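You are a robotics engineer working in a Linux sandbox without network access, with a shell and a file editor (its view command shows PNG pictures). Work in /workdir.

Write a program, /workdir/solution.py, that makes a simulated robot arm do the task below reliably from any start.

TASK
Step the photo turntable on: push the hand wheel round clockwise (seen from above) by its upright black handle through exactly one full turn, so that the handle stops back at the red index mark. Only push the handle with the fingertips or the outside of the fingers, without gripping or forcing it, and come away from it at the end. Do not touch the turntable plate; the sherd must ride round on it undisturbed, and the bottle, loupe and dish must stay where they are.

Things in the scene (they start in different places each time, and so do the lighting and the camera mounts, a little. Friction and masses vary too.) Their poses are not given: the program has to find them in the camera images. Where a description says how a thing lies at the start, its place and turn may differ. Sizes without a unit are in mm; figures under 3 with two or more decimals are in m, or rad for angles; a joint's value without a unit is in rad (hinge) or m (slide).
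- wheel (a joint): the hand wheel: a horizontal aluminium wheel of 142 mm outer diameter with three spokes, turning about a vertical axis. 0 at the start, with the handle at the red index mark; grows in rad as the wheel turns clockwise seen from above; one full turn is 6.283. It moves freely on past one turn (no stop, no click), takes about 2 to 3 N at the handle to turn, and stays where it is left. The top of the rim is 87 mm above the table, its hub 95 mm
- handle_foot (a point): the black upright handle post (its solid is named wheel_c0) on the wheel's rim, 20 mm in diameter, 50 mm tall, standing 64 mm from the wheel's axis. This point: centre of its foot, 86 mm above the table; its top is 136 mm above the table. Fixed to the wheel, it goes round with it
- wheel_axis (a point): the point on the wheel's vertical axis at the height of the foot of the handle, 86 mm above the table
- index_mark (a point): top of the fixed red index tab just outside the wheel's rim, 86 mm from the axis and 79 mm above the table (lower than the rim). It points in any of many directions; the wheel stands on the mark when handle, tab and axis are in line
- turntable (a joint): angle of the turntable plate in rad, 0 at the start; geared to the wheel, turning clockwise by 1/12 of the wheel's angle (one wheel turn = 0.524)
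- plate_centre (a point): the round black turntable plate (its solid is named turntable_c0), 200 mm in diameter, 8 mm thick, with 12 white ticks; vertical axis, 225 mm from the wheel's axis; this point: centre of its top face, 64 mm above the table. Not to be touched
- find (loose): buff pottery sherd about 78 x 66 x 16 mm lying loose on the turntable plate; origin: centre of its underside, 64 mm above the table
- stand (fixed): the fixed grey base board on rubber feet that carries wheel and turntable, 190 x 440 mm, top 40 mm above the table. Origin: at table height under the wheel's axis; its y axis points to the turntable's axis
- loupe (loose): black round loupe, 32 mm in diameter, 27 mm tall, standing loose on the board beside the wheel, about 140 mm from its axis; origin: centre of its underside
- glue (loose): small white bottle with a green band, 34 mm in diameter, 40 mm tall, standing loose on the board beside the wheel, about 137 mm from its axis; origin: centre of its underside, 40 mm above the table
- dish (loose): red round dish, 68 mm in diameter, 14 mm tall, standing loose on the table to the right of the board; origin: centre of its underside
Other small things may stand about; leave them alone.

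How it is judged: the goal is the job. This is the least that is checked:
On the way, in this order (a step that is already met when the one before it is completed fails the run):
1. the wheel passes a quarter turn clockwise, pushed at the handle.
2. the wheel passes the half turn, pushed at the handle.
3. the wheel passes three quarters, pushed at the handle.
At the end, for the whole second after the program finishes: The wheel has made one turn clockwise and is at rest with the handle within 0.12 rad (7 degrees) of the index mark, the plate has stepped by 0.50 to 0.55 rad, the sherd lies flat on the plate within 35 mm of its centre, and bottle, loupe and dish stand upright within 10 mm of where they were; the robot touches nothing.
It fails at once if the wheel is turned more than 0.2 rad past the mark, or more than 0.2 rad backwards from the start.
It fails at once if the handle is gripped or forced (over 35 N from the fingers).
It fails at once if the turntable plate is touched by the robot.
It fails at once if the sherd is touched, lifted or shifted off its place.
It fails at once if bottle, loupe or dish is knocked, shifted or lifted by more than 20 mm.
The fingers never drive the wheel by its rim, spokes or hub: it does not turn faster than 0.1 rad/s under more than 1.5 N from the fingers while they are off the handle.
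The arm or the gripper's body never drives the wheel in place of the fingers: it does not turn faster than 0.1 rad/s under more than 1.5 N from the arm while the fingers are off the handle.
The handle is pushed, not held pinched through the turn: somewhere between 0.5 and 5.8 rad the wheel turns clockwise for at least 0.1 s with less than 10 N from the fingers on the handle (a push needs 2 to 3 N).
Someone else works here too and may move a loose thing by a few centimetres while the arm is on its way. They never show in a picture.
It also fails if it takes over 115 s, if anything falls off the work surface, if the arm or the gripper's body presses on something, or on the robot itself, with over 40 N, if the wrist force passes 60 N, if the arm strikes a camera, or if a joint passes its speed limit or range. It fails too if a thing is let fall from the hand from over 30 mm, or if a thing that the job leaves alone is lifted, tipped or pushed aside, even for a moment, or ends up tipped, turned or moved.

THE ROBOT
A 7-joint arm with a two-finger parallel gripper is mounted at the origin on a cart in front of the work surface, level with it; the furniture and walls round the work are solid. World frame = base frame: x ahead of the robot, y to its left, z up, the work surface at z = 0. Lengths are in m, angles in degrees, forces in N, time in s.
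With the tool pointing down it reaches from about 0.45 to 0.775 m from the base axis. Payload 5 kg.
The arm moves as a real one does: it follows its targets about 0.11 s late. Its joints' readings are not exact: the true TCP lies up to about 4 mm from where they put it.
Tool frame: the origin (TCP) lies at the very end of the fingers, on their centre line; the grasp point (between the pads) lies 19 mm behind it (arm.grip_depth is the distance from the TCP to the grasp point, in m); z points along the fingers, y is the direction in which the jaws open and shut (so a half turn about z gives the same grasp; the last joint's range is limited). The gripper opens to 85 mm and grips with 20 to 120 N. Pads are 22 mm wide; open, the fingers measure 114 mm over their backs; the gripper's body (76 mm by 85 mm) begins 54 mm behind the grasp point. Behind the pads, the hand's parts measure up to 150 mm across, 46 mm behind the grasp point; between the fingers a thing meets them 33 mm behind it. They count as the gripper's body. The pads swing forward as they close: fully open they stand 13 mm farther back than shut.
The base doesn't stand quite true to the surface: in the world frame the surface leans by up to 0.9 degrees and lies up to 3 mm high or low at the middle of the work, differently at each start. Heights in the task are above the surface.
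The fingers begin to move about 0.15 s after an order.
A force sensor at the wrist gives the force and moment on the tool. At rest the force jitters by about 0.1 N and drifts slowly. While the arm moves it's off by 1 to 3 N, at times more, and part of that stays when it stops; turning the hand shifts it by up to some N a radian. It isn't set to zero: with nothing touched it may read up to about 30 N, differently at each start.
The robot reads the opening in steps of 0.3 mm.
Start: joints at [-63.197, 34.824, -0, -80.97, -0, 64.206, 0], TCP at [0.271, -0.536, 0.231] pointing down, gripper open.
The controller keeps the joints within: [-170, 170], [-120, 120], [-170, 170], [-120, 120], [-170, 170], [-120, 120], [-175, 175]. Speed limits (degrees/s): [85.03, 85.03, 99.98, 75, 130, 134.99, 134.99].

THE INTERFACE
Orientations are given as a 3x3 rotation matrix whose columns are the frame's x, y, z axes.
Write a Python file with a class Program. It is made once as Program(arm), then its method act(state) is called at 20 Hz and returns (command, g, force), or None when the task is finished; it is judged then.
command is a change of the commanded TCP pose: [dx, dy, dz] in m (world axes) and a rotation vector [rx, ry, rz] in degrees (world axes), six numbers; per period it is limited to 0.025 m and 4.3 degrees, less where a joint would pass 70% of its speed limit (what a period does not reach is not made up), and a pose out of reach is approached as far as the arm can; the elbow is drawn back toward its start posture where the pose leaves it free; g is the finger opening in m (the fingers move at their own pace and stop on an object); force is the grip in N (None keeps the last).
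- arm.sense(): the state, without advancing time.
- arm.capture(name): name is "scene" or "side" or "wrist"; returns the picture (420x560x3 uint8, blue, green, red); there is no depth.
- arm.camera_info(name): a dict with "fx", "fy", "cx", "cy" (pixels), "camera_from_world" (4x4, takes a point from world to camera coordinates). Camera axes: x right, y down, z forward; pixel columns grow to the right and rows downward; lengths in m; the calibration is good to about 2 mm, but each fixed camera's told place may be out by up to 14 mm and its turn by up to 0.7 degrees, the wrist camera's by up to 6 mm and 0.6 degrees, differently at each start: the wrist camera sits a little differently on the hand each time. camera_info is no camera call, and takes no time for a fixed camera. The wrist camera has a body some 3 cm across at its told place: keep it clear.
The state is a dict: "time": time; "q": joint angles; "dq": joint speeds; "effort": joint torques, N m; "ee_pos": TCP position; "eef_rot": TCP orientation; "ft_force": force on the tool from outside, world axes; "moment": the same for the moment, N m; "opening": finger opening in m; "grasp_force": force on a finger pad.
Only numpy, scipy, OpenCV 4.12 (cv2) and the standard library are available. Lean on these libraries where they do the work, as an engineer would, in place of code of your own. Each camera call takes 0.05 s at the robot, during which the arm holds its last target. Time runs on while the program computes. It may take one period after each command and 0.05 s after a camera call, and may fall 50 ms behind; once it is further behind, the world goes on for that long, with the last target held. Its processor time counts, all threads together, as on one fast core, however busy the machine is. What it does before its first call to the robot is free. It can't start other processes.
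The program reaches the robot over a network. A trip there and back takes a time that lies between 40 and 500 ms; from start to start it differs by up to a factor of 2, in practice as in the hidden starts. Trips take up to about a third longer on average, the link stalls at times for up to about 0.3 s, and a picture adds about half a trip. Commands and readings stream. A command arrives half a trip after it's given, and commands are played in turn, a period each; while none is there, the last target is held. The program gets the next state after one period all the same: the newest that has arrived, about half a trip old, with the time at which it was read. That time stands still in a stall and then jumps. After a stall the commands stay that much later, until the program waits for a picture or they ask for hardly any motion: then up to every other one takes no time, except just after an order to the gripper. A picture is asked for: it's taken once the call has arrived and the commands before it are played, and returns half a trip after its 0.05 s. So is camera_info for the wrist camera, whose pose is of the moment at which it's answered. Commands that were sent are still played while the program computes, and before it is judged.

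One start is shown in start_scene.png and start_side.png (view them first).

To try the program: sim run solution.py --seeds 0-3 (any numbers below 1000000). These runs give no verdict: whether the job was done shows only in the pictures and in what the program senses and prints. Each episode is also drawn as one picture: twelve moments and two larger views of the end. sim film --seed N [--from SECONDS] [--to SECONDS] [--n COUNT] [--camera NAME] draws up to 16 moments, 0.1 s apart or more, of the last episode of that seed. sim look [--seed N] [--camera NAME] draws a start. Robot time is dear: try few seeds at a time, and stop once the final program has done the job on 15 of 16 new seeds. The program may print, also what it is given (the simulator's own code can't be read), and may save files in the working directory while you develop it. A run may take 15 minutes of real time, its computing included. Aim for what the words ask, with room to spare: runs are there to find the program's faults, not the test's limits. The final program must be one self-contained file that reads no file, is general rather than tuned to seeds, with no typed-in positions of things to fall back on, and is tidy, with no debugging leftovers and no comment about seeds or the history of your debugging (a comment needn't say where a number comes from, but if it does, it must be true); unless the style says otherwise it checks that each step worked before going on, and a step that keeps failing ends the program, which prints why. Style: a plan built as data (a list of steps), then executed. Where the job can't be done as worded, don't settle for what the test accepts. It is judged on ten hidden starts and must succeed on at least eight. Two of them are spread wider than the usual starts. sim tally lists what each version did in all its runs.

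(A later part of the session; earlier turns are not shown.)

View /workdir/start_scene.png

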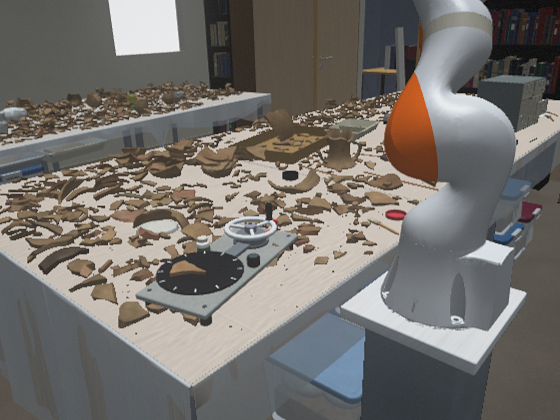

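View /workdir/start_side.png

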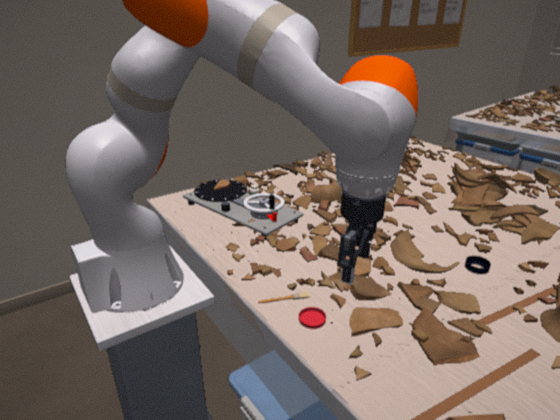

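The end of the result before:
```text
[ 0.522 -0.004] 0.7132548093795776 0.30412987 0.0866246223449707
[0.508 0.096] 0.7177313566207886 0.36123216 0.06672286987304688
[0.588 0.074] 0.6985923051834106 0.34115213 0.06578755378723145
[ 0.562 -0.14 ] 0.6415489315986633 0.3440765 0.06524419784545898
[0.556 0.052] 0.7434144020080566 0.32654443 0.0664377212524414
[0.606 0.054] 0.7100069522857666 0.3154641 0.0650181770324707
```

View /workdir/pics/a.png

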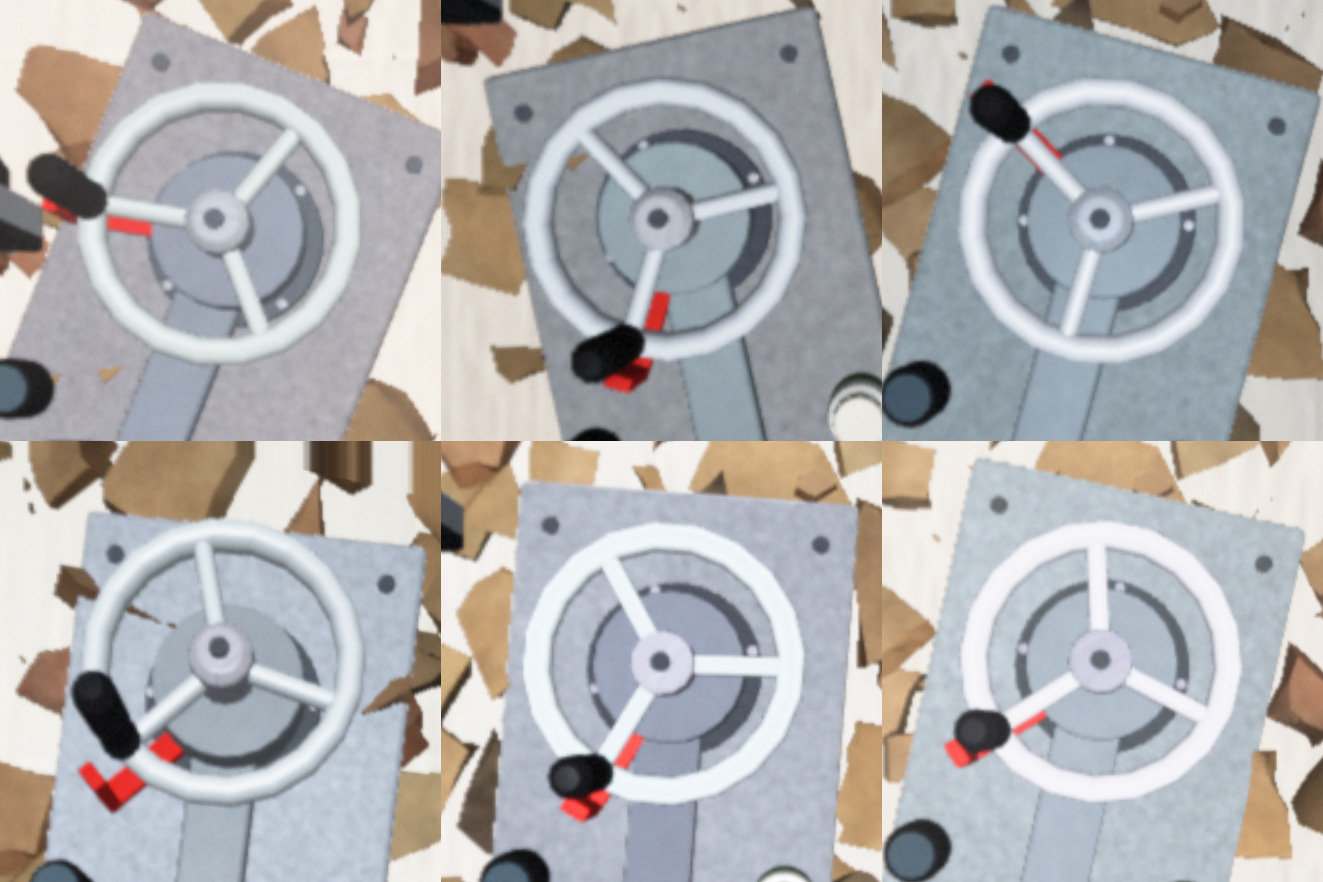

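```bash
cd /workdir; cat > solution.py <<'E'
"""Step the photo turntable on by pushing its hand wheel through one clockwise turn.

The wrist camera finds the wheel's rim and the handle on it. The flat side of the
shut fingers then pushes the handle round, the hand turning with the wheel so that
the push stays tangential. The last joint cannot make a whole turn, so the turn is
made in strokes, each checked from straight above the axis. The handle starts at
the index mark, so its first bearing is the bearing at which it has to stop.

Units are m, rad, N and s. Bearings and yaws count anticlockwise from the world's
x axis; the wheel's angle counts clockwise from the mark.
"""
import cv2
import numpy as np
from scipy.spatial.transform import Rotation

TURN = 2 * np.pi

# (step, arguments); push_to takes the wheel's angle and the error that is accepted.
PLAN = [
    ("find_wheel", ()),
    ("shut_fingers", ()),
    ("measure_wheel", ()),
    ("push_to", (2.05, 0.25)),
    ("push_to", (4.10, 0.25)),
    ("push_to", (TURN - 0.17, 0.15)),
    ("push_to", (TURN, 0.025)),
]
TRIES = 3
LAST_STROKE_TIME = 98.0         # no stroke is begun later than this

# The wheel.
RIM_Z = 0.080                   # height of the middle of the rim
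RIM_EDGES = (0.057, 0.071)      # inner and outer radius
HANDLE_ORBIT = 0.064
HANDLE_RADIUS = 0.010
MIN_RIM_SCORE = 0.45

# The hand.
OPEN, SHUT, GRIP = 0.085, 0.0, 20.0
PAD_HALF_WIDTH = 0.011
PUSH_Z = 0.113                  # fingertips: above the hub, below the handle's top
HOVER_Z = 0.170                 # fingertips: clear of the handle
VIEW_Z = 0.245
SEARCH_REACH, SEARCH_Z = 0.58, 0.38
SEARCH_BEARINGS = (0.0, 0.45, -0.45)
RUN_UP = 0.20                   # the fingers come down this far behind the handle
BACK_OFF = 0.12                 # and draw back this far before they rise
TWIST_LIMIT = np.radians(150)   # yaw either side of the arm's own bearing
MAX_SKEW = np.radians(15)       # of the pushing face, where the twist runs out
FORCE_LIMIT = 15.0

# Motion.
PERIOD = 0.05
RAMP = 0.35                     # time to get up to speed
TRAVEL_SPEED, DESCENT_SPEED, PUSH_SPEED = 0.22, 0.07, 0.04
NUDGE_SPEED = 0.015
TWIST_SPEED = np.radians(65)


class StepFailed(Exception):
    """A step cannot be completed; the message says why."""


class Blocked(Exception):
    """The wrist felt more force than pushing the wheel takes."""


def wrap(angle):
    return (angle + np.pi) % TURN - np.pi


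def unit(bearing):
    return np.array([np.cos(bearing), np.sin(bearing)])


def bearing_of(vector):
    return np.arctan2(vector[1], vector[0])


def pointing_down(yaw):
    """Tool orientation with the fingers down and the tool's x axis along yaw."""
    return Rotation.from_euler("xz", [np.pi, yaw])


def ramped(duration):
    """Progress from 0 to 1, a value per period, with ramps at both ends."""
    count = int(np.ceil((duration + RAMP) / PERIOD))
    ticks = np.arange(count) + 0.5
    speed = np.minimum(np.minimum(ticks, ticks[::-1]) * PERIOD / RAMP, 1.0)
    return np.cumsum(speed) / speed.sum()


class RimView:
    """A wrist picture, read as a picture of the level plane through the rim."""

    def __init__(self, picture, info):
        self.grey = cv2.cvtColor(picture, cv2.COLOR_BGR2GRAY).astype(np.float32)
        lens = np.array([[info["fx"], 0, info["cx"]], [0, info["fy"], info["cy"]], [0, 0, 1]])
        plane = np.array([[1, 0, 0], [0, 1, 0], [0, 0, RIM_Z], [0, 0, 1]])
        self.pixel_from_plane = lens @ np.asarray(info["camera_from_world"])[:3] @ plane

    def sample(self, x, y):
        """Brightness at a grid of world points."""
        points = np.dstack([x, y]).astype(np.float32)
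        pixels = cv2.perspectiveTransform(points, self.pixel_from_plane)
        return cv2.remap(self.grey, pixels, None, cv2.INTER_LINEAR,
                         borderMode=cv2.BORDER_REPLICATE)

    def find_rim(self, near, half_size, cell):
        """Centre of the rim within a square patch, or None.

        A centre scores by how well the edges on the rim's two circles run along
        them, whichever side of an edge is the brighter.
        """
        steps = np.arange(-half_size, half_size, cell)
        patch = self.sample(*np.meshgrid(near[0] + steps, near[1] + steps))
        patch = cv2.GaussianBlur(patch, (0, 0), 0.8)
        gx = cv2.Sobel(patch, cv2.CV_32F, 1, 0, scale=1 / 8)
        gy = cv2.Sobel(patch, cv2.CV_32F, 0, 1, scale=1 / 8)
        energy = gx * gx + gy * gy + 9.0

        reach = int(max(RIM_EDGES) / cell) + 4
        v, u = np.mgrid[-reach:reach + 1, -reach:reach + 1]
        rings = sum(np.exp(-0.5 * (np.hypot(u, v) - edge / cell) ** 2) for edge in RIM_EDGES)
        kernel = rings / rings.sum() * np.exp(2j * np.arctan2(v, u))
        score = sum(
            cv2.filter2D(part / energy, -1, weights.astype(np.float32),
                         borderType=cv2.BORDER_CONSTANT)
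            for part, weights in ((gx * gx - gy * gy, kernel.real), (2 * gx * gy, kernel.imag)))

        _, best, _, peak = cv2.minMaxLoc(score)
        if best < MIN_RIM_SCORE:
            return None
        top = np.maximum(cv2.getRectSubPix(score, (7, 7), peak) - 0.7 * best, 0)
        moments = cv2.moments(top)
        offset = np.array([moments["m10"], moments["m01"]]) / moments["m00"] - 3
        return near + steps[0] + (peak + offset) * cell

    def find_handle(self, centre):
        """Bearing of the dark stretch of the bright rim, or None.

        Seen from above the axis the handle leans straight outwards, so its height
        does not shift its bearing.
        """
        bearings = np.linspace(0, TURN, 720, endpoint=False)
        radii = HANDLE_ORBIT + np.linspace(-0.003, 0.003, 7)
        ring = self.sample(centre[0] + np.outer(radii, np.cos(bearings)),
                           centre[1] + np.outer(radii, np.sin(bearings))).mean(axis=0)
        bright, dark = np.median(ring), ring.min()
        if dark > 0.6 * bright:
            return None
        darkest = bearings[ring.argmin()]
        offsets = wrap(bearings - darkest)
        weights = np.clip(2 - 3 * (ring - dark) / (bright - dark), 0, 1) * (abs(offsets) < 0.5)
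        width = weights.mean() * TURN * HANDLE_ORBIT
        if not 1.4 * HANDLE_RADIUS < width < 3.2 * HANDLE_RADIUS:
            return None
        return darkest + np.average(offsets, weights=weights)


class Program:
    def __init__(self, arm):
        self.arm = arm
        self.state = None
        self.position = None    # commanded TCP position,
        self.yaw = None         # yaw (not wrapped)
        self.rotation = None    # and orientation
        self.opening = OPEN
        self.camera_offset = None   # wrist camera in the tool frame
        self.force_zero = None      # in the tool frame; set while contact is watched
        self.axis = None            # world xy of the wheel's axis
        self.mark = None            # bearing of the index mark from the axis
        self.turned = 0.0           # the wheel's angle when last seen
        self.standoff = HANDLE_RADIUS + PAD_HALF_WIDTH  # TCP to handle, in contact
        self.commands = self.execute(PLAN)

    def act(self, state):
        self.state = state
        return next(self.commands, None)

    def execute(self, plan):
        self.adopt_pose()
        for name, arguments in plan:
            try:
                yield from getattr(self, name)(*arguments)
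            except StepFailed as reason:
                print(f"Stopped at {name}{arguments}: {reason}")
                return
        print(f"Done: the wheel has turned {self.turned:.3f} rad.")

    # Steps

    def find_wheel(self):
        """Look down on the work from high up until the rim is in the picture."""
        for bearing in SEARCH_BEARINGS:
            below = SEARCH_REACH * unit(bearing)
            yield from self.move(np.append(below, SEARCH_Z), bearing)
            yield from self.settle()
            self.axis = self.photograph().find_rim(below, 0.36, 0.002)
            if self.axis is not None:
                print(f"Wheel seen near {self.axis.round(3)}.")
                return
        raise StepFailed("the wheel is not in any of the pictures")

    def shut_fingers(self):
        self.opening = SHUT
        deadline = self.state["time"] + 4.0
        while self.state["opening"] > 0.003:
            if self.state["time"] > deadline:
                raise StepFailed("the fingers do not shut")
            yield self.command(self.position, self.yaw)

    def measure_wheel(self):
        """Fix axis and mark from two opposite views, in which the mount's error cancels."""
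        for _ in range(TRIES):
            yaws = bearing_of(self.axis) + np.array([-np.pi / 2, np.pi / 2])
            centre_a, handle_a = yield from self.inspect(yaws[0])
            centre_b, handle_b = yield from self.inspect(yaws[1])
            aim_error = np.linalg.norm((centre_a + centre_b) / 2 - self.axis)
            self.axis = (centre_a + centre_b) / 2
            if aim_error < 0.025 and abs(wrap(handle_b - handle_a)) < 0.08:
                self.mark = handle_a + wrap(handle_b - handle_a) / 2
                self.camera_offset -= self.rotation.inv().apply(np.append(centre_b - self.axis, 0))
                print(f"Axis at {self.axis.round(4)}, mark at bearing {wrap(self.mark):.3f}.")
                return
        raise StepFailed("the two views of the wheel do not agree")

    def push_to(self, goal, tolerance):
        """Push and look until the wheel's angle is within tolerance of goal."""
        for _ in range(TRIES):
            if abs(goal - self.turned) <= tolerance:
                return
            if self.state["time"] > LAST_STROKE_TIME:
                raise StepFailed(f"out of time with the wheel at {self.turned:.3f} rad")
            start, sense = self.turned, np.sign(goal - self.turned)
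            yield from self.stroke(start, goal)
            _, handle = yield from self.inspect(self.yaw)
            halfway = (start + goal) / 2
            self.turned = halfway + wrap(self.mark - handle - halfway)
            print(f"Pushed for {goal:.3f} rad, wheel at {self.turned:.3f} rad.")
            overshoot = sense * (self.turned - goal) * HANDLE_ORBIT
            if abs(overshoot) < 0.006:
                self.standoff += overshoot
        if abs(goal - self.turned) > tolerance:
            raise StepFailed(f"the wheel is at {self.turned:.3f} rad after {TRIES} pushes")

    # Pushing

    def stroke(self, start, goal):
        """Come down behind the handle, push it from start to goal, and rise clear."""
        sense = np.sign(goal - start)
        first = start - sense * RUN_UP
        yaw_at_mark = self.choose_face(first, goal)
        home = bearing_of(self.axis)
        angle = first

        def pose(wheel_angle, height=PUSH_Z):
            bearing = self.mark - wheel_angle
            yaw = np.clip(yaw_at_mark - wheel_angle, home - TWIST_LIMIT, home + TWIST_LIMIT)
            normal = unit(yaw) * np.sign(unit(yaw) @ unit(bearing - sense * np.pi / 2))
            place = self.axis + HANDLE_ORBIT * unit(bearing) - self.standoff * normal
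            return np.append(place, height), yaw

        def sweep(end, speed):
            nonlocal angle
            duration = abs(end - angle) * HANDLE_ORBIT / speed
            for angle in angle + (end - angle) * ramped(duration):
                yield self.command(*pose(angle))
                self.watch_force()

        yield from self.move(*pose(first, HOVER_Z))
        yield from self.settle()
        self.force_zero = self.tool_force()
        try:
            yield from self.move(*pose(first), DESCENT_SPEED)
            yield from self.settle()
            yield from sweep(goal, PUSH_SPEED if abs(goal - start) > 0.5 else NUDGE_SPEED)
            yield from self.settle()
        except Blocked:
            print("The fingers met too much force; drawing back.")
        finally:
            self.force_zero = None
        if angle != first:
            yield from sweep(angle - sense * BACK_OFF, PUSH_SPEED)
        yield from self.move(np.append(self.position[:2], HOVER_Z), self.yaw)

    def choose_face(self, first, last):
        """Yaw at wheel angle 0 for a stroke: either side of the hand can push."""
        home = bearing_of(self.axis)

        def cost(yaw):
            twist = max(abs(yaw - first - home), abs(yaw - last - home))
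            return max(twist - TWIST_LIMIT - MAX_SKEW, 0), abs(yaw - first - self.yaw)

        return min(self.mark + np.pi / 2 + np.pi * np.arange(-4, 6), key=cost)

    def tool_force(self):
        return np.asarray(self.state["eef_rot"]).T @ self.state["ft_force"]

    def watch_force(self):
        if self.force_zero is not None:
            if np.linalg.norm(self.tool_force() - self.force_zero) > FORCE_LIMIT:
                raise Blocked

    # Seeing

    def photograph(self):
        picture = self.arm.capture("wrist")
        info = self.arm.camera_info("wrist")
        if self.camera_offset is None:
            camera = np.linalg.inv(info["camera_from_world"])[:3, 3]
            self.camera_offset = self.rotation.inv().apply(camera - self.position)
        return RimView(picture, info)

    def inspect(self, yaw):
        """Hold the camera over the axis; return the rim's centre and the handle's bearing."""
        place = self.axis - pointing_down(yaw).apply(self.camera_offset)[:2]
        for attempt in range(TRIES):
            yield from self.move(np.append(place, VIEW_Z + 0.02 * attempt), yaw)
            yield from self.settle()
            view = self.photograph()
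            centre = view.find_rim(self.axis, 0.11, 0.001)
            handle = None if centre is None else view.find_handle(centre)
            if handle is not None:
                return centre, handle
        raise StepFailed("rim and handle cannot be made out from above the wheel")

    # Moving

    def adopt_pose(self):
        """Take the measured pose as the commanded one."""
        orientation = np.asarray(self.state["eef_rot"])
        yaw = bearing_of(orientation[:, 0])
        self.yaw = yaw if self.yaw is None else self.yaw + wrap(yaw - self.yaw)
        self.position = np.array(self.state["ee_pos"])
        self.rotation = Rotation.from_matrix(orientation)

    def command(self, position, yaw):
        """The command that takes the target to a pose in one period."""
        rotation = pointing_down(yaw)
        change = np.append(position - self.position,
                           (rotation * self.rotation.inv()).as_rotvec(degrees=True))
        self.position, self.yaw, self.rotation = position, yaw, rotation
        return change, self.opening, GRIP

    def move(self, position, yaw, speed=TRAVEL_SPEED):
        origin, origin_yaw = self.position, self.yaw
        duration = max(np.linalg.norm(position - origin) / speed,
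                       abs(yaw - origin_yaw) / TWIST_SPEED)
        for share in ramped(duration):
            yield self.command(origin + share * (position - origin),
                               origin_yaw + share * (yaw - origin_yaw))
            self.watch_force()

    def settle(self):
        """Wait for the arm to rest at its target, making up any motion it has dropped."""
        position, yaw = self.position, self.yaw
        for _ in range(TRIES):
            deadline = self.state["time"] + 2.0
            while self.state["time"] < deadline:
                yield self.command(position, yaw)
                self.watch_force()
                twist = Rotation.from_matrix(self.state["eef_rot"]) * self.rotation.inv()
                if (np.linalg.norm(self.state["ee_pos"] - position) < 0.001
                        and twist.magnitude() < 0.005 and np.abs(self.state["dq"]).max() < 1.0):
                    return
            self.adopt_pose()
            yield from self.move(position, yaw, DESCENT_SPEED)
        raise StepFailed(f"the arm does not reach {position.round(3)}")
E
cat > tail.py <<'E'

import pickle, os
_P=Program
class Program(_P):
    def __init__(s,arm):
        super().__init__(arm); s.log=[]; s.pics=[]
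    def photograph(s):
        p=s.arm.capture("wrist"); i=s.arm.camera_info("wrist"); s.pics.append((p,i,s.state))
        if s.camera_offset is None:
            s.camera_offset = s.rotation.inv().apply(np.linalg.inv(i["camera_from_world"])[:3, 3] - s.position)
        return RimView(p,i)
    def act(s,st):
        r=super().act(st)
        s.log.append((dict(st),s.position,s.yaw,None if s.force_zero is None else s.tool_force()-s.force_zero))
        if r is None:
            q=np.array([l[0]['q'] for l in s.log]); print('qmin',q.min(0).round(),'qmax',q.max(0).round(),'standoff',s.standoff)
            f='data/r_%d_%d.pkl'%(s.axis[0]*1000,s.axis[1]*1000); print(f)
            pickle.dump((s.log,s.pics,s.axis,s.mark),open(f,'wb'))
        return r
E
cat solution.py tail.py > dev.py; sim run dev.py --seeds 0-1
```

```text
seed 0: ran (101.31 s, 0.05 s of it while the program computed)
  peaks (forces smoothed over 0.04 s; joint_speed as a share of its limit): {'wrist_N': 4.25, 'joint_speed': 0.52}
  printed:
    Wheel seen near [0.586 0.076].
    Axis at [0.5922 0.0737], mark at bearing -2.317.
    Pushed for 2.050 rad, wheel at 2.057 rad.
    Pushed for 4.100 rad, wheel at 4.101 rad.
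    Pushed for 6.113 rad, wheel at 6.084 rad.
    Pushed for 6.283 rad, wheel at 6.282 rad.
    Done: the wheel has turned 6.282 rad.
    qmin [ -63.   18.  -17.  -99.  -19.   45. -147.] qmax [ 25.  52.  23. -70.  15.  82. 104.] standoff 0.01956185399964957
    data/r_592_73.pkl
seed 1: ran (93.67 s)
  peaks (forces smoothed over 0.04 s; joint_speed as a share of its limit): {'wrist_N': 4.28, 'joint_speed': 0.5}
  printed:
    Wheel seen near [ 0.52  -0.004].
    Axis at [ 0.5252 -0.0072], mark at bearing -2.977.
    Pushed for 2.050 rad, wheel at 2.056 rad.
    Pushed for 4.100 rad, wheel at 4.096 rad.
    Pushed for 6.113 rad, wheel at 6.093 rad.
    Pushed for 6.283 rad, wheel at 6.284 rad.
    Done: the wheel has turned 6.284 rad.
    qmin [ -63.   17.  -19. -112.  -18.   39. -115.] qmax [ 21.  44.  24. -72.  16.  82. 132.] standoff 0.01989191497768755
    data/r_525_-7.pkl
seed 0 drawn, picture: /workdir/pics/film_9_0.png
seed 1 drawn, picture: /workdir/pics/film_9_1.png
2 run
```

```bash
cd /workdir; cat > an.py <<'E'
import pickle,sys,numpy as np
np.set_printoptions(precision=1,suppress=True,linewidth=200)
log,pics,axis,mark=pickle.load(open(sys.argv[1],'rb'))
prev=None;t0=0;n0=0
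for i in range(1,len(log)):
    st,p,y,f=log[i]; mv=np.linalg.norm(p-log[i-1][1])>0 or y!=log[i-1][2]
    if mv!=prev:
        print('move' if prev else 'wait',round(t0,2),round(st['time']-t0,2),i-n0,(p*1000),np.round(np.degrees(y)),st['dq'],(st['ee_pos']-p)*1000);t0=st['time'];prev=mv;n0=i
print(max(np.linalg.norm(l[3]) for l in log if l[3] is not None))
E
python3 an.py data/r_592_73.pkl
```

View /workdir/pics/film_9_0.png

```text
wait 0 0.0 1 [ 272.1 -532.9  232.1] -63.0 [-0.1 -0.  -0.  -0.   0.   0.1  0. ] [-1.5 -2.6 -0.7]
move 0.0 3.07 64 [580.   0. 380.] 0.0 [10.8  5.2  1.  10.7 -1.8  6.3  0.2] [-36.7 -63.6 -17.7]
wait 3.07 2.02 42 [580.   0. 380.] 0.0 [ 2.1 -0.1 -3.3 -0.1  1.5 -0.1 -1. ] [-0.  0.  0.]
move 5.08 0.53 9 [580.   0. 380.] 0.0 [ 1.8 -0.1 -2.7 -0.   1.2 -0.1 -0.8] [-0.  0. -0.]
wait 5.62 1.9 38 [580.  -0. 380.] -0.0 [ 0.8 -0.  -1.3  0.   0.6 -0.  -0.4] [-0. -0. -0.]
move 7.52 0.4 9 [580.   0. 380.] 0.0 [ 0.7 -0.  -1.1 -0.1  0.5 -0.1 -0.3] [ 0. -0.  0.]
wait 7.92 2.64 28 [580.    0.4 379.6] -0.0 [ 0.4 -0.  -0.6  0.   0.3  0.  -0.2] [-0.  -0.4  0.4]
move 10.56 1.66 33 [591.1 143.5 245. ] -83.0 [ 15.7   8.8  -8.4  -2.5   5.9 -10.6  69.5] [ -3.2 -42.2  39.7]
wait 12.22 2.02 41 [591.1 143.5 245. ] -83.0 [-1.3 -0.1  2.   0.  -1.2  0.   0.9] [0. 0. 0.]
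move 14.23 0.41 8 [591.1 143.5 245. ] -83.0 [-1.1 -0.1  1.7  0.  -1.  -0.   0.7] [ 0. -0.  0.]
wait 14.64 1.51 30 [591.1 143.3 245. ] -82.0 [-0.6  0.   0.9 -0.  -0.6 -0.   0.4] [0.  0.2 0. ]
move 16.15 4.18 63 [580.2   9.4 245. ] 97.0 [ -8.9   0.    6.1  -1.3  -3.6  -0.1 -65.9] [ 1.8 21.9 -0. ]
wait 20.33 2.03 39 [580.1   9.4 245. ] 97.0 [ 3.1 -0.3 -4.6 -0.   2.7 -0.2 -2. ] [-0. -0. -0.]
move 22.37 0.39 8 [580.2   9.4 245. ] 97.0 [ 2.8 -0.3 -4.   0.   2.3 -0.2 -1.7] [-0. -0. -0.]
wait 22.76 2.01 40 [580.2   9.4 245. ] 97.0 [ 1.4 -0.1 -2.   0.   1.1 -0.1 -0.9] [ 0. -0.  0.]
move 24.77 0.38 8 [580.2   9.4 245. ] 97.0 [ 1.2 -0.1 -1.8  0.   1.  -0.  -0.8] [ 0. -0.  0.]
wait 25.14 1.46 29 [580.1   9.4 244.7] 98.0 [ 0.7 -0.  -1.   0.   0.6 -0.1 -0.4] [0.  0.  0.3]
move 26.6 2.35 23 [576.9   8.1 170. ] 149.0 [ -4.6   3.3   6.5  -3.2  -4.8  -6.6 -33.5] [ 2.2  0.8 47.7]
wait 28.95 2.01 40 [576.9   8.1 170. ] 149.0 [ 1.6 -0.1 -2.4  0.   1.7 -0.1 -1.2] [-0.  0. -0.]
move 30.96 0.38 8 [576.9   8.1 170. ] 149.0 [ 1.4 -0.  -2.1 -0.1  1.5 -0.1 -1.1] [-0.  0.  0.]
wait 31.34 1.88 37 [576.9   8.1 169.8] 149.0 [ 0.7 -0.1 -1.   0.   0.7 -0.1 -0.5] [0.  0.  0.2]
move 33.22 1.17 24 [576.9   8.1 113. ] 149.0 [ 0.6  5.5 -0.8 -1.9  0.3 -7.5 -0.3] [ 0.   0.  36.3]
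wait 34.39 0.67 13 [576.8   8.2 113. ] 149.0 [ 0.3  0.8 -0.4 -0.   0.4 -0.9 -0.2] [ 0.1 -0.   0.5]
move 35.07 3.98 80 [550.8 126.8 113. ] 20.0 [ 4.7  3.3 -2.8  5.5  2.7  2.9 36.6] [-15.2 -16.6  -0. ]
wait 39.04 2.03 40 [550.7 126.8 113. ] 20.0 [-2.5 -0.3  3.6  0.1 -3.1 -0.3  2.3] [-0. -0. -0.]
move 41.08 0.4 8 [550.8 126.8 113. ] 20.0 [-2.2 -0.2  3.2 -0.1 -2.8 -0.3  2. ] [-0.1 -0.1 -0. ]
wait 41.48 2.02 41 [550.7 126.8 113. ] 20.0 [-1.1 -0.1  1.5 -0.1 -1.4 -0.1  1. ] [-0. -0. -0.]
move 43.5 0.38 8 [550.8 126.8 113. ] 20.0 [-1.  -0.   1.3  0.  -1.2 -0.   0.9] [-0. -0. -0.]
wait 43.88 0.9 17 [550.7 126.8 113. ] 20.0 [-0.6 -0.   0.9 -0.  -0.8 -0.1  0.6] [ 0.1  0.1 -0. ]
move 44.77 1.96 41 [522.6  54.8 245. ] 27.0 [-2.7 -4.8 -0.2 -1.8  0.1  3.3 -2.9] [ 21.6  65.1 -73.2]
wait 46.73 0.79 14 [522.7  55.3 244.5] 27.0 [-1.  -0.8  0.3 -0.1 -0.2  0.9 -0.5] [ 0.2 -0.   0.3]
move 47.52 1.81 17 [541.  117.7 170. ] 31.0 [  8.   13.7   3.3   1.   -1.7 -12.7   4.9] [-13.6 -47.7  57. ]
wait 49.33 0.58 11 [541.  117.7 169.8] 31.0 [ 0.7  0.9 -0.2  0.3  0.2 -0.7  0. ] [-0.1 -0.2  0.6]
move 49.92 1.19 24 [541.  117.7 113. ] 31.0 [ 0.2  3.7 -0.1 -1.1  0.1 -4.9 -0.1] [ 0.1  0.1 26.6]
wait 51.11 0.58 12 [541.1 117.8 113. ] 31.0 [ 0.2  0.6 -0.3 -0.1  0.2 -0.8 -0.2] [-0.  -0.   0.4]
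move 51.68 3.97 79 [658.5  86.4 113. ] -98.0 [-2.7  1.7 -2.   3.   2.   1.7 31.1] [-5.9 17.5 -0. ]
wait 55.65 2.01 41 [658.5  86.7 113. ] -98.0 [-1.9 -0.3  3.3  0.1 -3.1 -0.1  1.8] [ 0.  0. -0.]
move 57.66 0.48 8 [658.5  86.4 113. ] -98.0 [-1.5 -0.1  2.8 -0.  -2.5 -0.1  1.5] [ 0.1  0.3 -0. ]
wait 58.14 2.1 42 [658.5  86.4 113. ] -98.0 [-0.7 -0.   1.2 -0.  -1.1 -0.1  0.7] [0. 0. 0.]
move 60.24 0.4 8 [658.5  86.4 113. ] -98.0 [-0.6 -0.   1.  -0.1 -1.  -0.1  0.5] [0.1 0.  0. ]
wait 60.64 0.12 3 [658.5  86.6 113. ] -98.0 [-0.5  0.1  1.  -0.  -0.9 -0.   0.5] [ 0.1 -0.1  0. ]
move 60.76 2.02 41 [607.5 144.2 245. ] -91.0 [  6.2 -12.9   0.3  -8.1  -0.3   4.8   6.5] [ 41.3 -42.4 -63.3]
wait 62.78 0.66 12 [607.6 144.2 244.9] -91.0 [ 0.4 -0.6 -0.  -0.2  0.   0.4  0.4] [ 0.2 -0.3 -0. ]
move 63.44 4.27 64 [654.7  99.4 170. ] 94.0 [ -4.1   4.3   5.2   2.1  -5.3  -0.5 -63.1] [-8.2  7.7 13.2]
wait 67.71 2.03 39 [654.7  99.2 170.1] 94.0 [ 2.9 -0.5 -5.1  0.   4.1 -0.4 -2.4] [ 0. -0.  0.]
move 69.73 0.4 8 [654.7  99.4 170. ] 94.0 [ 2.5 -0.3 -4.3  0.1  3.5 -0.3 -2.1] [ 0.  -0.2  0.1]
wait 70.13 2.01 42 [654.7  99.3 170. ] 94.0 [ 1.2  0.  -2.  -0.   1.5 -0.1 -0.9] [ 0. -0.  0.]
move 72.14 0.48 8 [654.7  99.4 170. ] 94.0 [ 0.9 -0.  -1.6  0.1  1.3 -0.1 -0.8] [ 0. -0.  0.]
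wait 72.62 1.11 22 [654.7  99.4 169.8] 94.0 [ 0.6 -0.  -1.   0.   0.9  0.  -0.5] [-0.   0.   0.2]
move 73.73 1.19 24 [654.7  99.4 113. ] 94.0 [ 0.4  4.8 -0.8 -2.1  0.4 -6.8 -0.3] [ 0.  0. 29.]
wait 74.92 0.61 12 [654.7  99.2 113. ] 94.0 [ 0.3  0.3 -0.5 -0.1  0.5 -0.4 -0.3] [-0.1  0.1  0.2]
move 75.53 3.89 78 [575.4   8.4 113. ] -33.0 [ 1.7 -2.5 -2.1 -5.2  1.6 -2.5 21.1] [21.5 -2.2  0.1]
wait 79.42 2.01 41 [575.5   8.1 113. ] -33.0 [-2.3 -0.3  3.4  0.  -3.  -0.2  2.1] [ 0. -0.  0.]
move 81.43 0.43 8 [575.4   8.4 113. ] -33.0 [-2.1 -0.2  2.9 -0.  -2.6 -0.2  1.9] [ 0.1 -0.2  0. ]
wait 81.87 2.02 40 [575.3   8.3 113. ] -33.0 [-1.  -0.1  1.4 -0.  -1.2 -0.1  0.9] [-0. -0. -0.]
move 83.88 0.4 8 [575.4   8.4 113. ] -33.0 [-0.8 -0.   1.2  0.  -1.1 -0.1  0.8] [-0. -0. -0.]
wait 84.28 0.44 9 [575.5   8.3 113. ] -33.0 [-0.7  0.   1.  -0.1 -0.9 -0.   0.7] [-0.2  0.  -0. ]
move 84.72 2.2 44 [535.  117.7 245. ] -26.0 [ 13.2 -13.1   1.3  -6.4  -0.9   6.5  14.6] [ 39.2 -90.2 -61.2]
wait 86.92 0.74 15 [535.3 117.2 244.6] -26.0 [ 0.9 -0.4 -0.2 -0.1  0.1  0.6  0.8] [-0.2  0.5  0.2]
move 87.67 2.18 21 [588.9   6.9 170. ] -20.0 [-16.5  14.4  -0.3   5.9   0.   -8.5 -25.5] [-27.4  57.   38.3]
wait 89.85 0.62 12 [588.9   6.9 169.8] -20.0 [-0.3  0.4 -0.   0.4  0.1 -0.2 -0.9] [-0.3  0.4  0.3]
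move 90.47 1.22 24 [588.9   6.9 113. ] -20.0 [ 0.1  5.6 -0.1 -1.7  0.1 -7.3 -0. ] [-0.1  0.3 22.8]
wait 91.69 0.69 14 [588.8   6.9 113. ] -20.0 [ 0.   0.  -0.1 -0.   0.1 -0.  -0.1] [-0.   0.2 -0. ]
move 92.38 2.1 42 [563.2  13.4 113. ] -43.0 [ 2.  -1.4 -2.1 -2.8  1.8 -1.3 12.2] [ 6.  -2.4  0. ]
wait 94.48 1.36 27 [563.3  13.3 113. ] -43.0 [-0.7 -0.   1.   0.  -0.9 -0.   0.7] [-0.1  0.1  0. ]
move 95.84 2.17 44 [543.3 126.8 245. ] -36.0 [ 16.5 -11.2   1.9   0.2  -1.2  11.4  18.6] [ 18.4 -78.4 -50.7]
6.61826118856597
```

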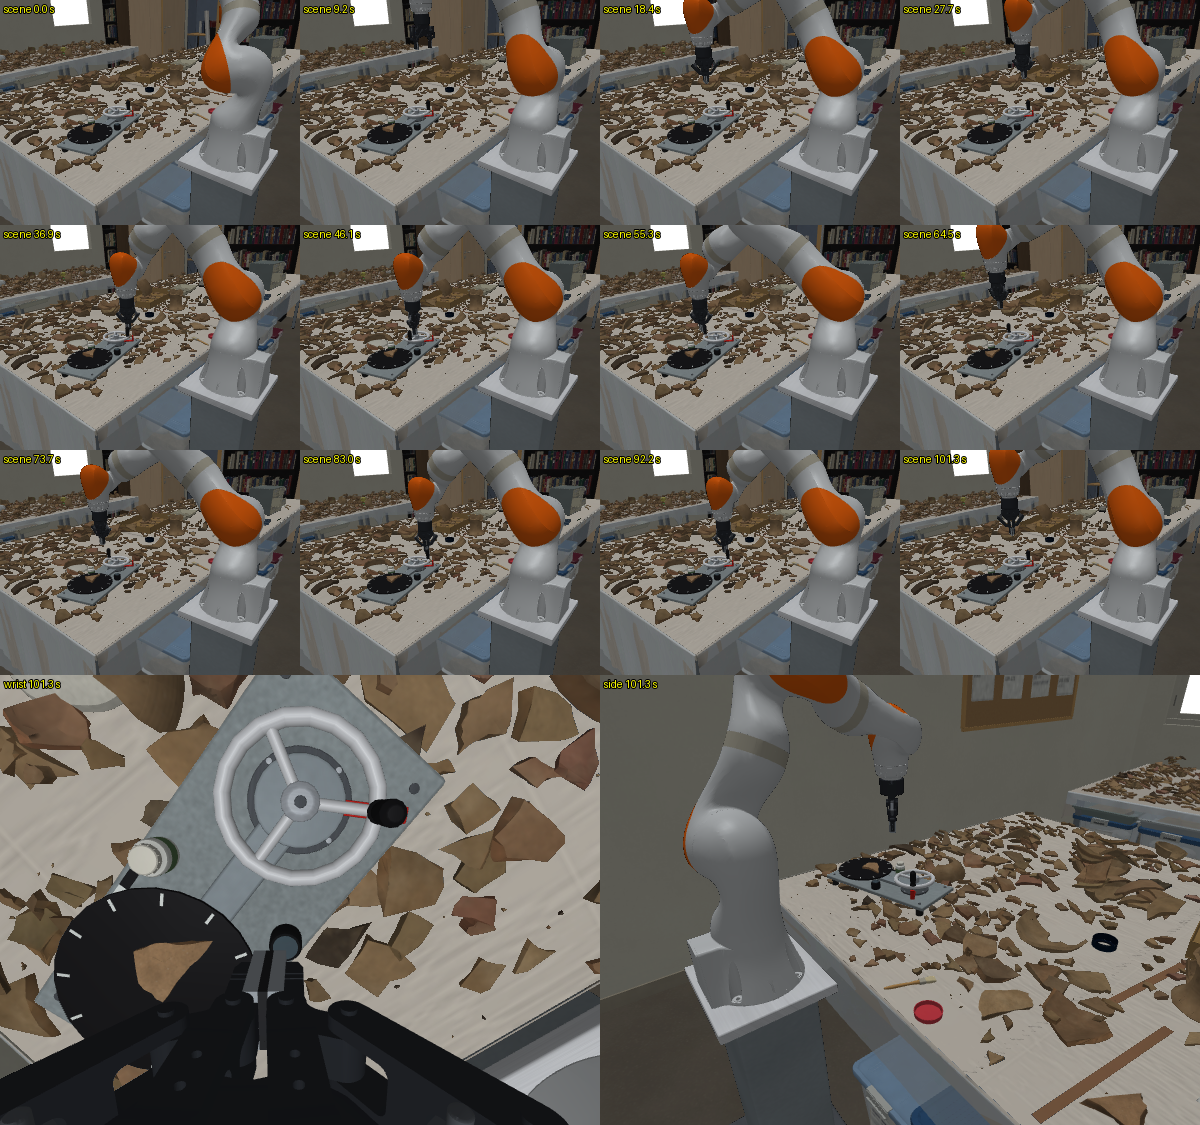

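```bash
cd /workdir; python3 - <<'E'
s=open('solution.py').read()
s=s.replace('''                if (np.linalg.norm(self.state["ee_pos"] - position) < 0.001
                        and twist.magnitude() < 0.005 and np.abs(self.state["dq"]).max() < 1.0):
                    return
''','''                distance = np.linalg.norm(self.state["ee_pos"] - position)
                if distance < 0.0007 and twist.magnitude() < 0.004:
                    return
''').replace('self.state["time"] + 2.0','self.state["time"] + 3.0').replace("Wait for the arm to rest at its target","Wait for the hand to reach its target")
s=s.replace('''def ramped(''','''def hand_rotation(position, yaw):
    """Fingers down, but leaning where that would bring the wrist too near the base."""
    lean = max(MIN_WRIST_REACH - np.linalg.norm(position[:2]), 0) / WRIST_TO_TCP
    sideways = np.append(unit(bearing_of(position) + np.pi / 2), 0)
    return Rotation.from_rotvec(lean * sideways) * pointing_down(yaw)


def ramped(''').replace("        rotation = pointing_down(yaw)\n","        rotation = hand_rotation(position, yaw)\n")
s=s.replace("FORCE_LIMIT = 15.0\n","FORCE_LIMIT = 15.0\nMIN_WRIST_REACH, WRIST_TO_TCP = 0.435, 0.30\n")
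open('solution.py','w').write(s)
E
cat solution.py tail.py > dev.py; sim run dev.py --seeds 2-5
sed 's/= 0.435, 0.30/= 0.50, 0.30/' dev.py > lean.py; sim run lean.py --seeds 1
```

```text
seed 2: ran (61.72 s)
  peaks (forces smoothed over 0.04 s; joint_speed as a share of its limit): {'wrist_N': 4.29, 'joint_speed': 0.55}
  printed:
    Wheel seen near [0.51  0.095].
    Axis at [0.5149 0.0969], mark at bearing 1.856.
    Pushed for 2.050 rad, wheel at 2.054 rad.
    Pushed for 4.100 rad, wheel at 4.078 rad.
    Pushed for 6.113 rad, wheel at 6.135 rad.
    Pushed for 6.283 rad, wheel at 6.289 rad.
    Done: the wheel has turned 6.289 rad.
    qmin [ -63.   16.  -21. -112.  -17.   39.  -91.] qmax [ 33.  44.  22. -72.  17.  82. 149.] standoff 0.02161611610928284
    data/r_514_96.pkl
seed 3: ran (61.88 s)
  peaks (forces smoothed over 0.04 s; joint_speed as a share of its limit): {'wrist_N': 4.21, 'joint_speed': 0.49}
  printed:
    Wheel seen near [ 0.562 -0.139].
    Axis at [ 0.5651 -0.1403], mark at bearing 2.460.
    Pushed for 2.050 rad, wheel at 2.069 rad.
    Pushed for 4.100 rad, wheel at 4.059 rad.
    Pushed for 6.113 rad, wheel at 6.123 rad.
    Pushed for 6.283 rad, wheel at 6.284 rad.
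    Done: the wheel has turned 6.284 rad.
    qmin [ -63.   18.  -18. -102.  -17.   43. -127.] qmax [  2.  49.  22. -72.  15.  82. 114.] standoff 0.02029067380803511
    data/r_565_-140.pkl
seed 4: ran (63.18 s)
  peaks (forces smoothed over 0.04 s; joint_speed as a share of its limit): {'wrist_N': 4.11, 'joint_speed': 0.58}
  printed:
    Wheel seen near [0.604 0.054].
    Axis at [0.605 0.053], mark at bearing 2.576.
    Pushed for 2.050 rad, wheel at 2.066 rad.
    Pushed for 4.100 rad, wheel at 4.063 rad.
    Pushed for 6.113 rad, wheel at 6.111 rad.
    Pushed for 6.283 rad, wheel at 6.285 rad.
    Done: the wheel has turned 6.285 rad.
    qmin [ -63.   18.  -17.  -97.  -18.   45. -116.] qmax [ 19.  52.  22. -68.  15.  82. 128.] standoff 0.01963401221298076
    data/r_605_52.pkl
seed 5: ran (73.91 s)
  peaks (forces smoothed over 0.04 s; joint_speed as a share of its limit): {'wrist_N': 4.58, 'joint_speed': 0.53}
  printed:
    Wheel seen near [0.557 0.052].
    Axis at [0.5535 0.0546], mark at bearing 2.127.
    The fingers met too much force; drawing back.
    Pushed for 2.050 rad, wheel at 1.827 rad.
    The fingers met too much force; drawing back.
    Pushed for 4.100 rad, wheel at 3.290 rad.
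    Pushed for 4.100 rad, wheel at 4.084 rad.
    The fingers met too much force; drawing back.
    Pushed for 6.113 rad, wheel at 5.515 rad.
    Pushed for 6.113 rad, wheel at 6.134 rad.
    Pushed for 6.283 rad, wheel at 6.282 rad.
    Done: the wheel has turned 6.282 rad.
    qmin [ -63.   18.  -16. -106.  -17.   41. -103.] qmax [ 20.  46.  22. -72.  14.  82. 153.] standoff 0.021179009929731984
    data/r_553_54.pkl
seed 2 drawn, picture: /workdir/pics/film_13_2.png
seed 3 drawn, picture: /workdir/pics/film_13_3.png
seed 4 drawn, picture: /workdir/pics/film_13_4.png
seed 5 drawn, picture: /workdir/pics/film_13_5.png
4 run
seed 1: ran (59.16 s)
  peaks (forces smoothed over 0.04 s; joint_speed as a share of its limit): {'wrist_N': 4.23, 'joint_speed': 0.5}
  printed:
    Wheel seen near [ 0.52  -0.003].
    Axis at [ 0.5253 -0.0072], mark at bearing -2.979.
    Pushed for 2.050 rad, wheel at 2.047 rad.
    Pushed for 4.100 rad, wheel at 4.101 rad.
    Pushed for 6.113 rad, wheel at 6.092 rad.
    Pushed for 6.283 rad, wheel at 6.284 rad.
    Done: the wheel has turned 6.284 rad.
    qmin [ -63.   18.  -17. -105.  -17.   43. -112.] qmax [ 18.  44.  22. -72.  15.  82. 130.] standoff 0.01963247694835891
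    data/r_525_-7.pkl
seed 1 drawn, picture: /workdir/pics/film_14_1.png
1 run
```

```bash
cd /workdir; cat > f.py <<'E'
import pickle,glob,numpy as np
np.set_printoptions(precision=1,suppress=True,linewidth=200)
for fn in sorted(glob.glob('data/r_*')):
    log=pickle.load(open(fn,'rb'))[0]
    F=np.array([l[0]['ft_force'] for l in log]);on=np.array([l[3] is not None for l in log]);T=np.array([l[0]['time'] for l in log])
    w=[];t=[];h=[]
    for i in range(1,len(log)):
        if on[i] and not on[i-1]: z=F[i];m=F[i]
        if on[i]:
            w.append(np.linalg.norm(F[i]-z));t.append(np.linalg.norm(log[i][3]));h.append(np.linalg.norm(F[i]-m));m=m+(F[i]-m)*.025
    print(fn,'world %.1f tool %.1f world-highpass %.1f'%(max(w),max(t),max(h)),F[0],np.ptp(F,axis=0))
E
python3 f.py
```

```bash
cd /workdir; sim film --seed 4 --from 17 --to 26 --n 12 --camera wrist
```

```text
data/r_514_96.pkl world 7.8 tool 9.6 world-highpass 5.8 [-0.3 -2.4 -9.6] [10.8 10.6  7. ]
data/r_525_-7.pkl world 12.2 tool 10.2 world-highpass 8.0 [ 1.  -6.4 -2.9] [12.3 15.2  6.9]
data/r_553_54.pkl world 5.0 tool 14.7 world-highpass 4.7 [ 1.5 -7.9 -1.5] [10.1  9.8  7.8]
data/r_565_-140.pkl world 5.8 tool 8.6 world-highpass 4.7 [ 3.2 -0.   0.3] [8.3 9.5 6.8]
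data/r_592_73.pkl world 15.0 tool 6.6 world-highpass 8.9 [  3.5   6.7 -11.2] [16.8 19.8  6.9]
data/r_605_52.pkl world 10.3 tool 14.2 world-highpass 5.7 [-7.8 -0.7 -2.4] [12.5 11.8  5.8]
```

```text
picture: /workdir/pics/part_0_4.png
```

View /workdir/pics/part_0_4.png

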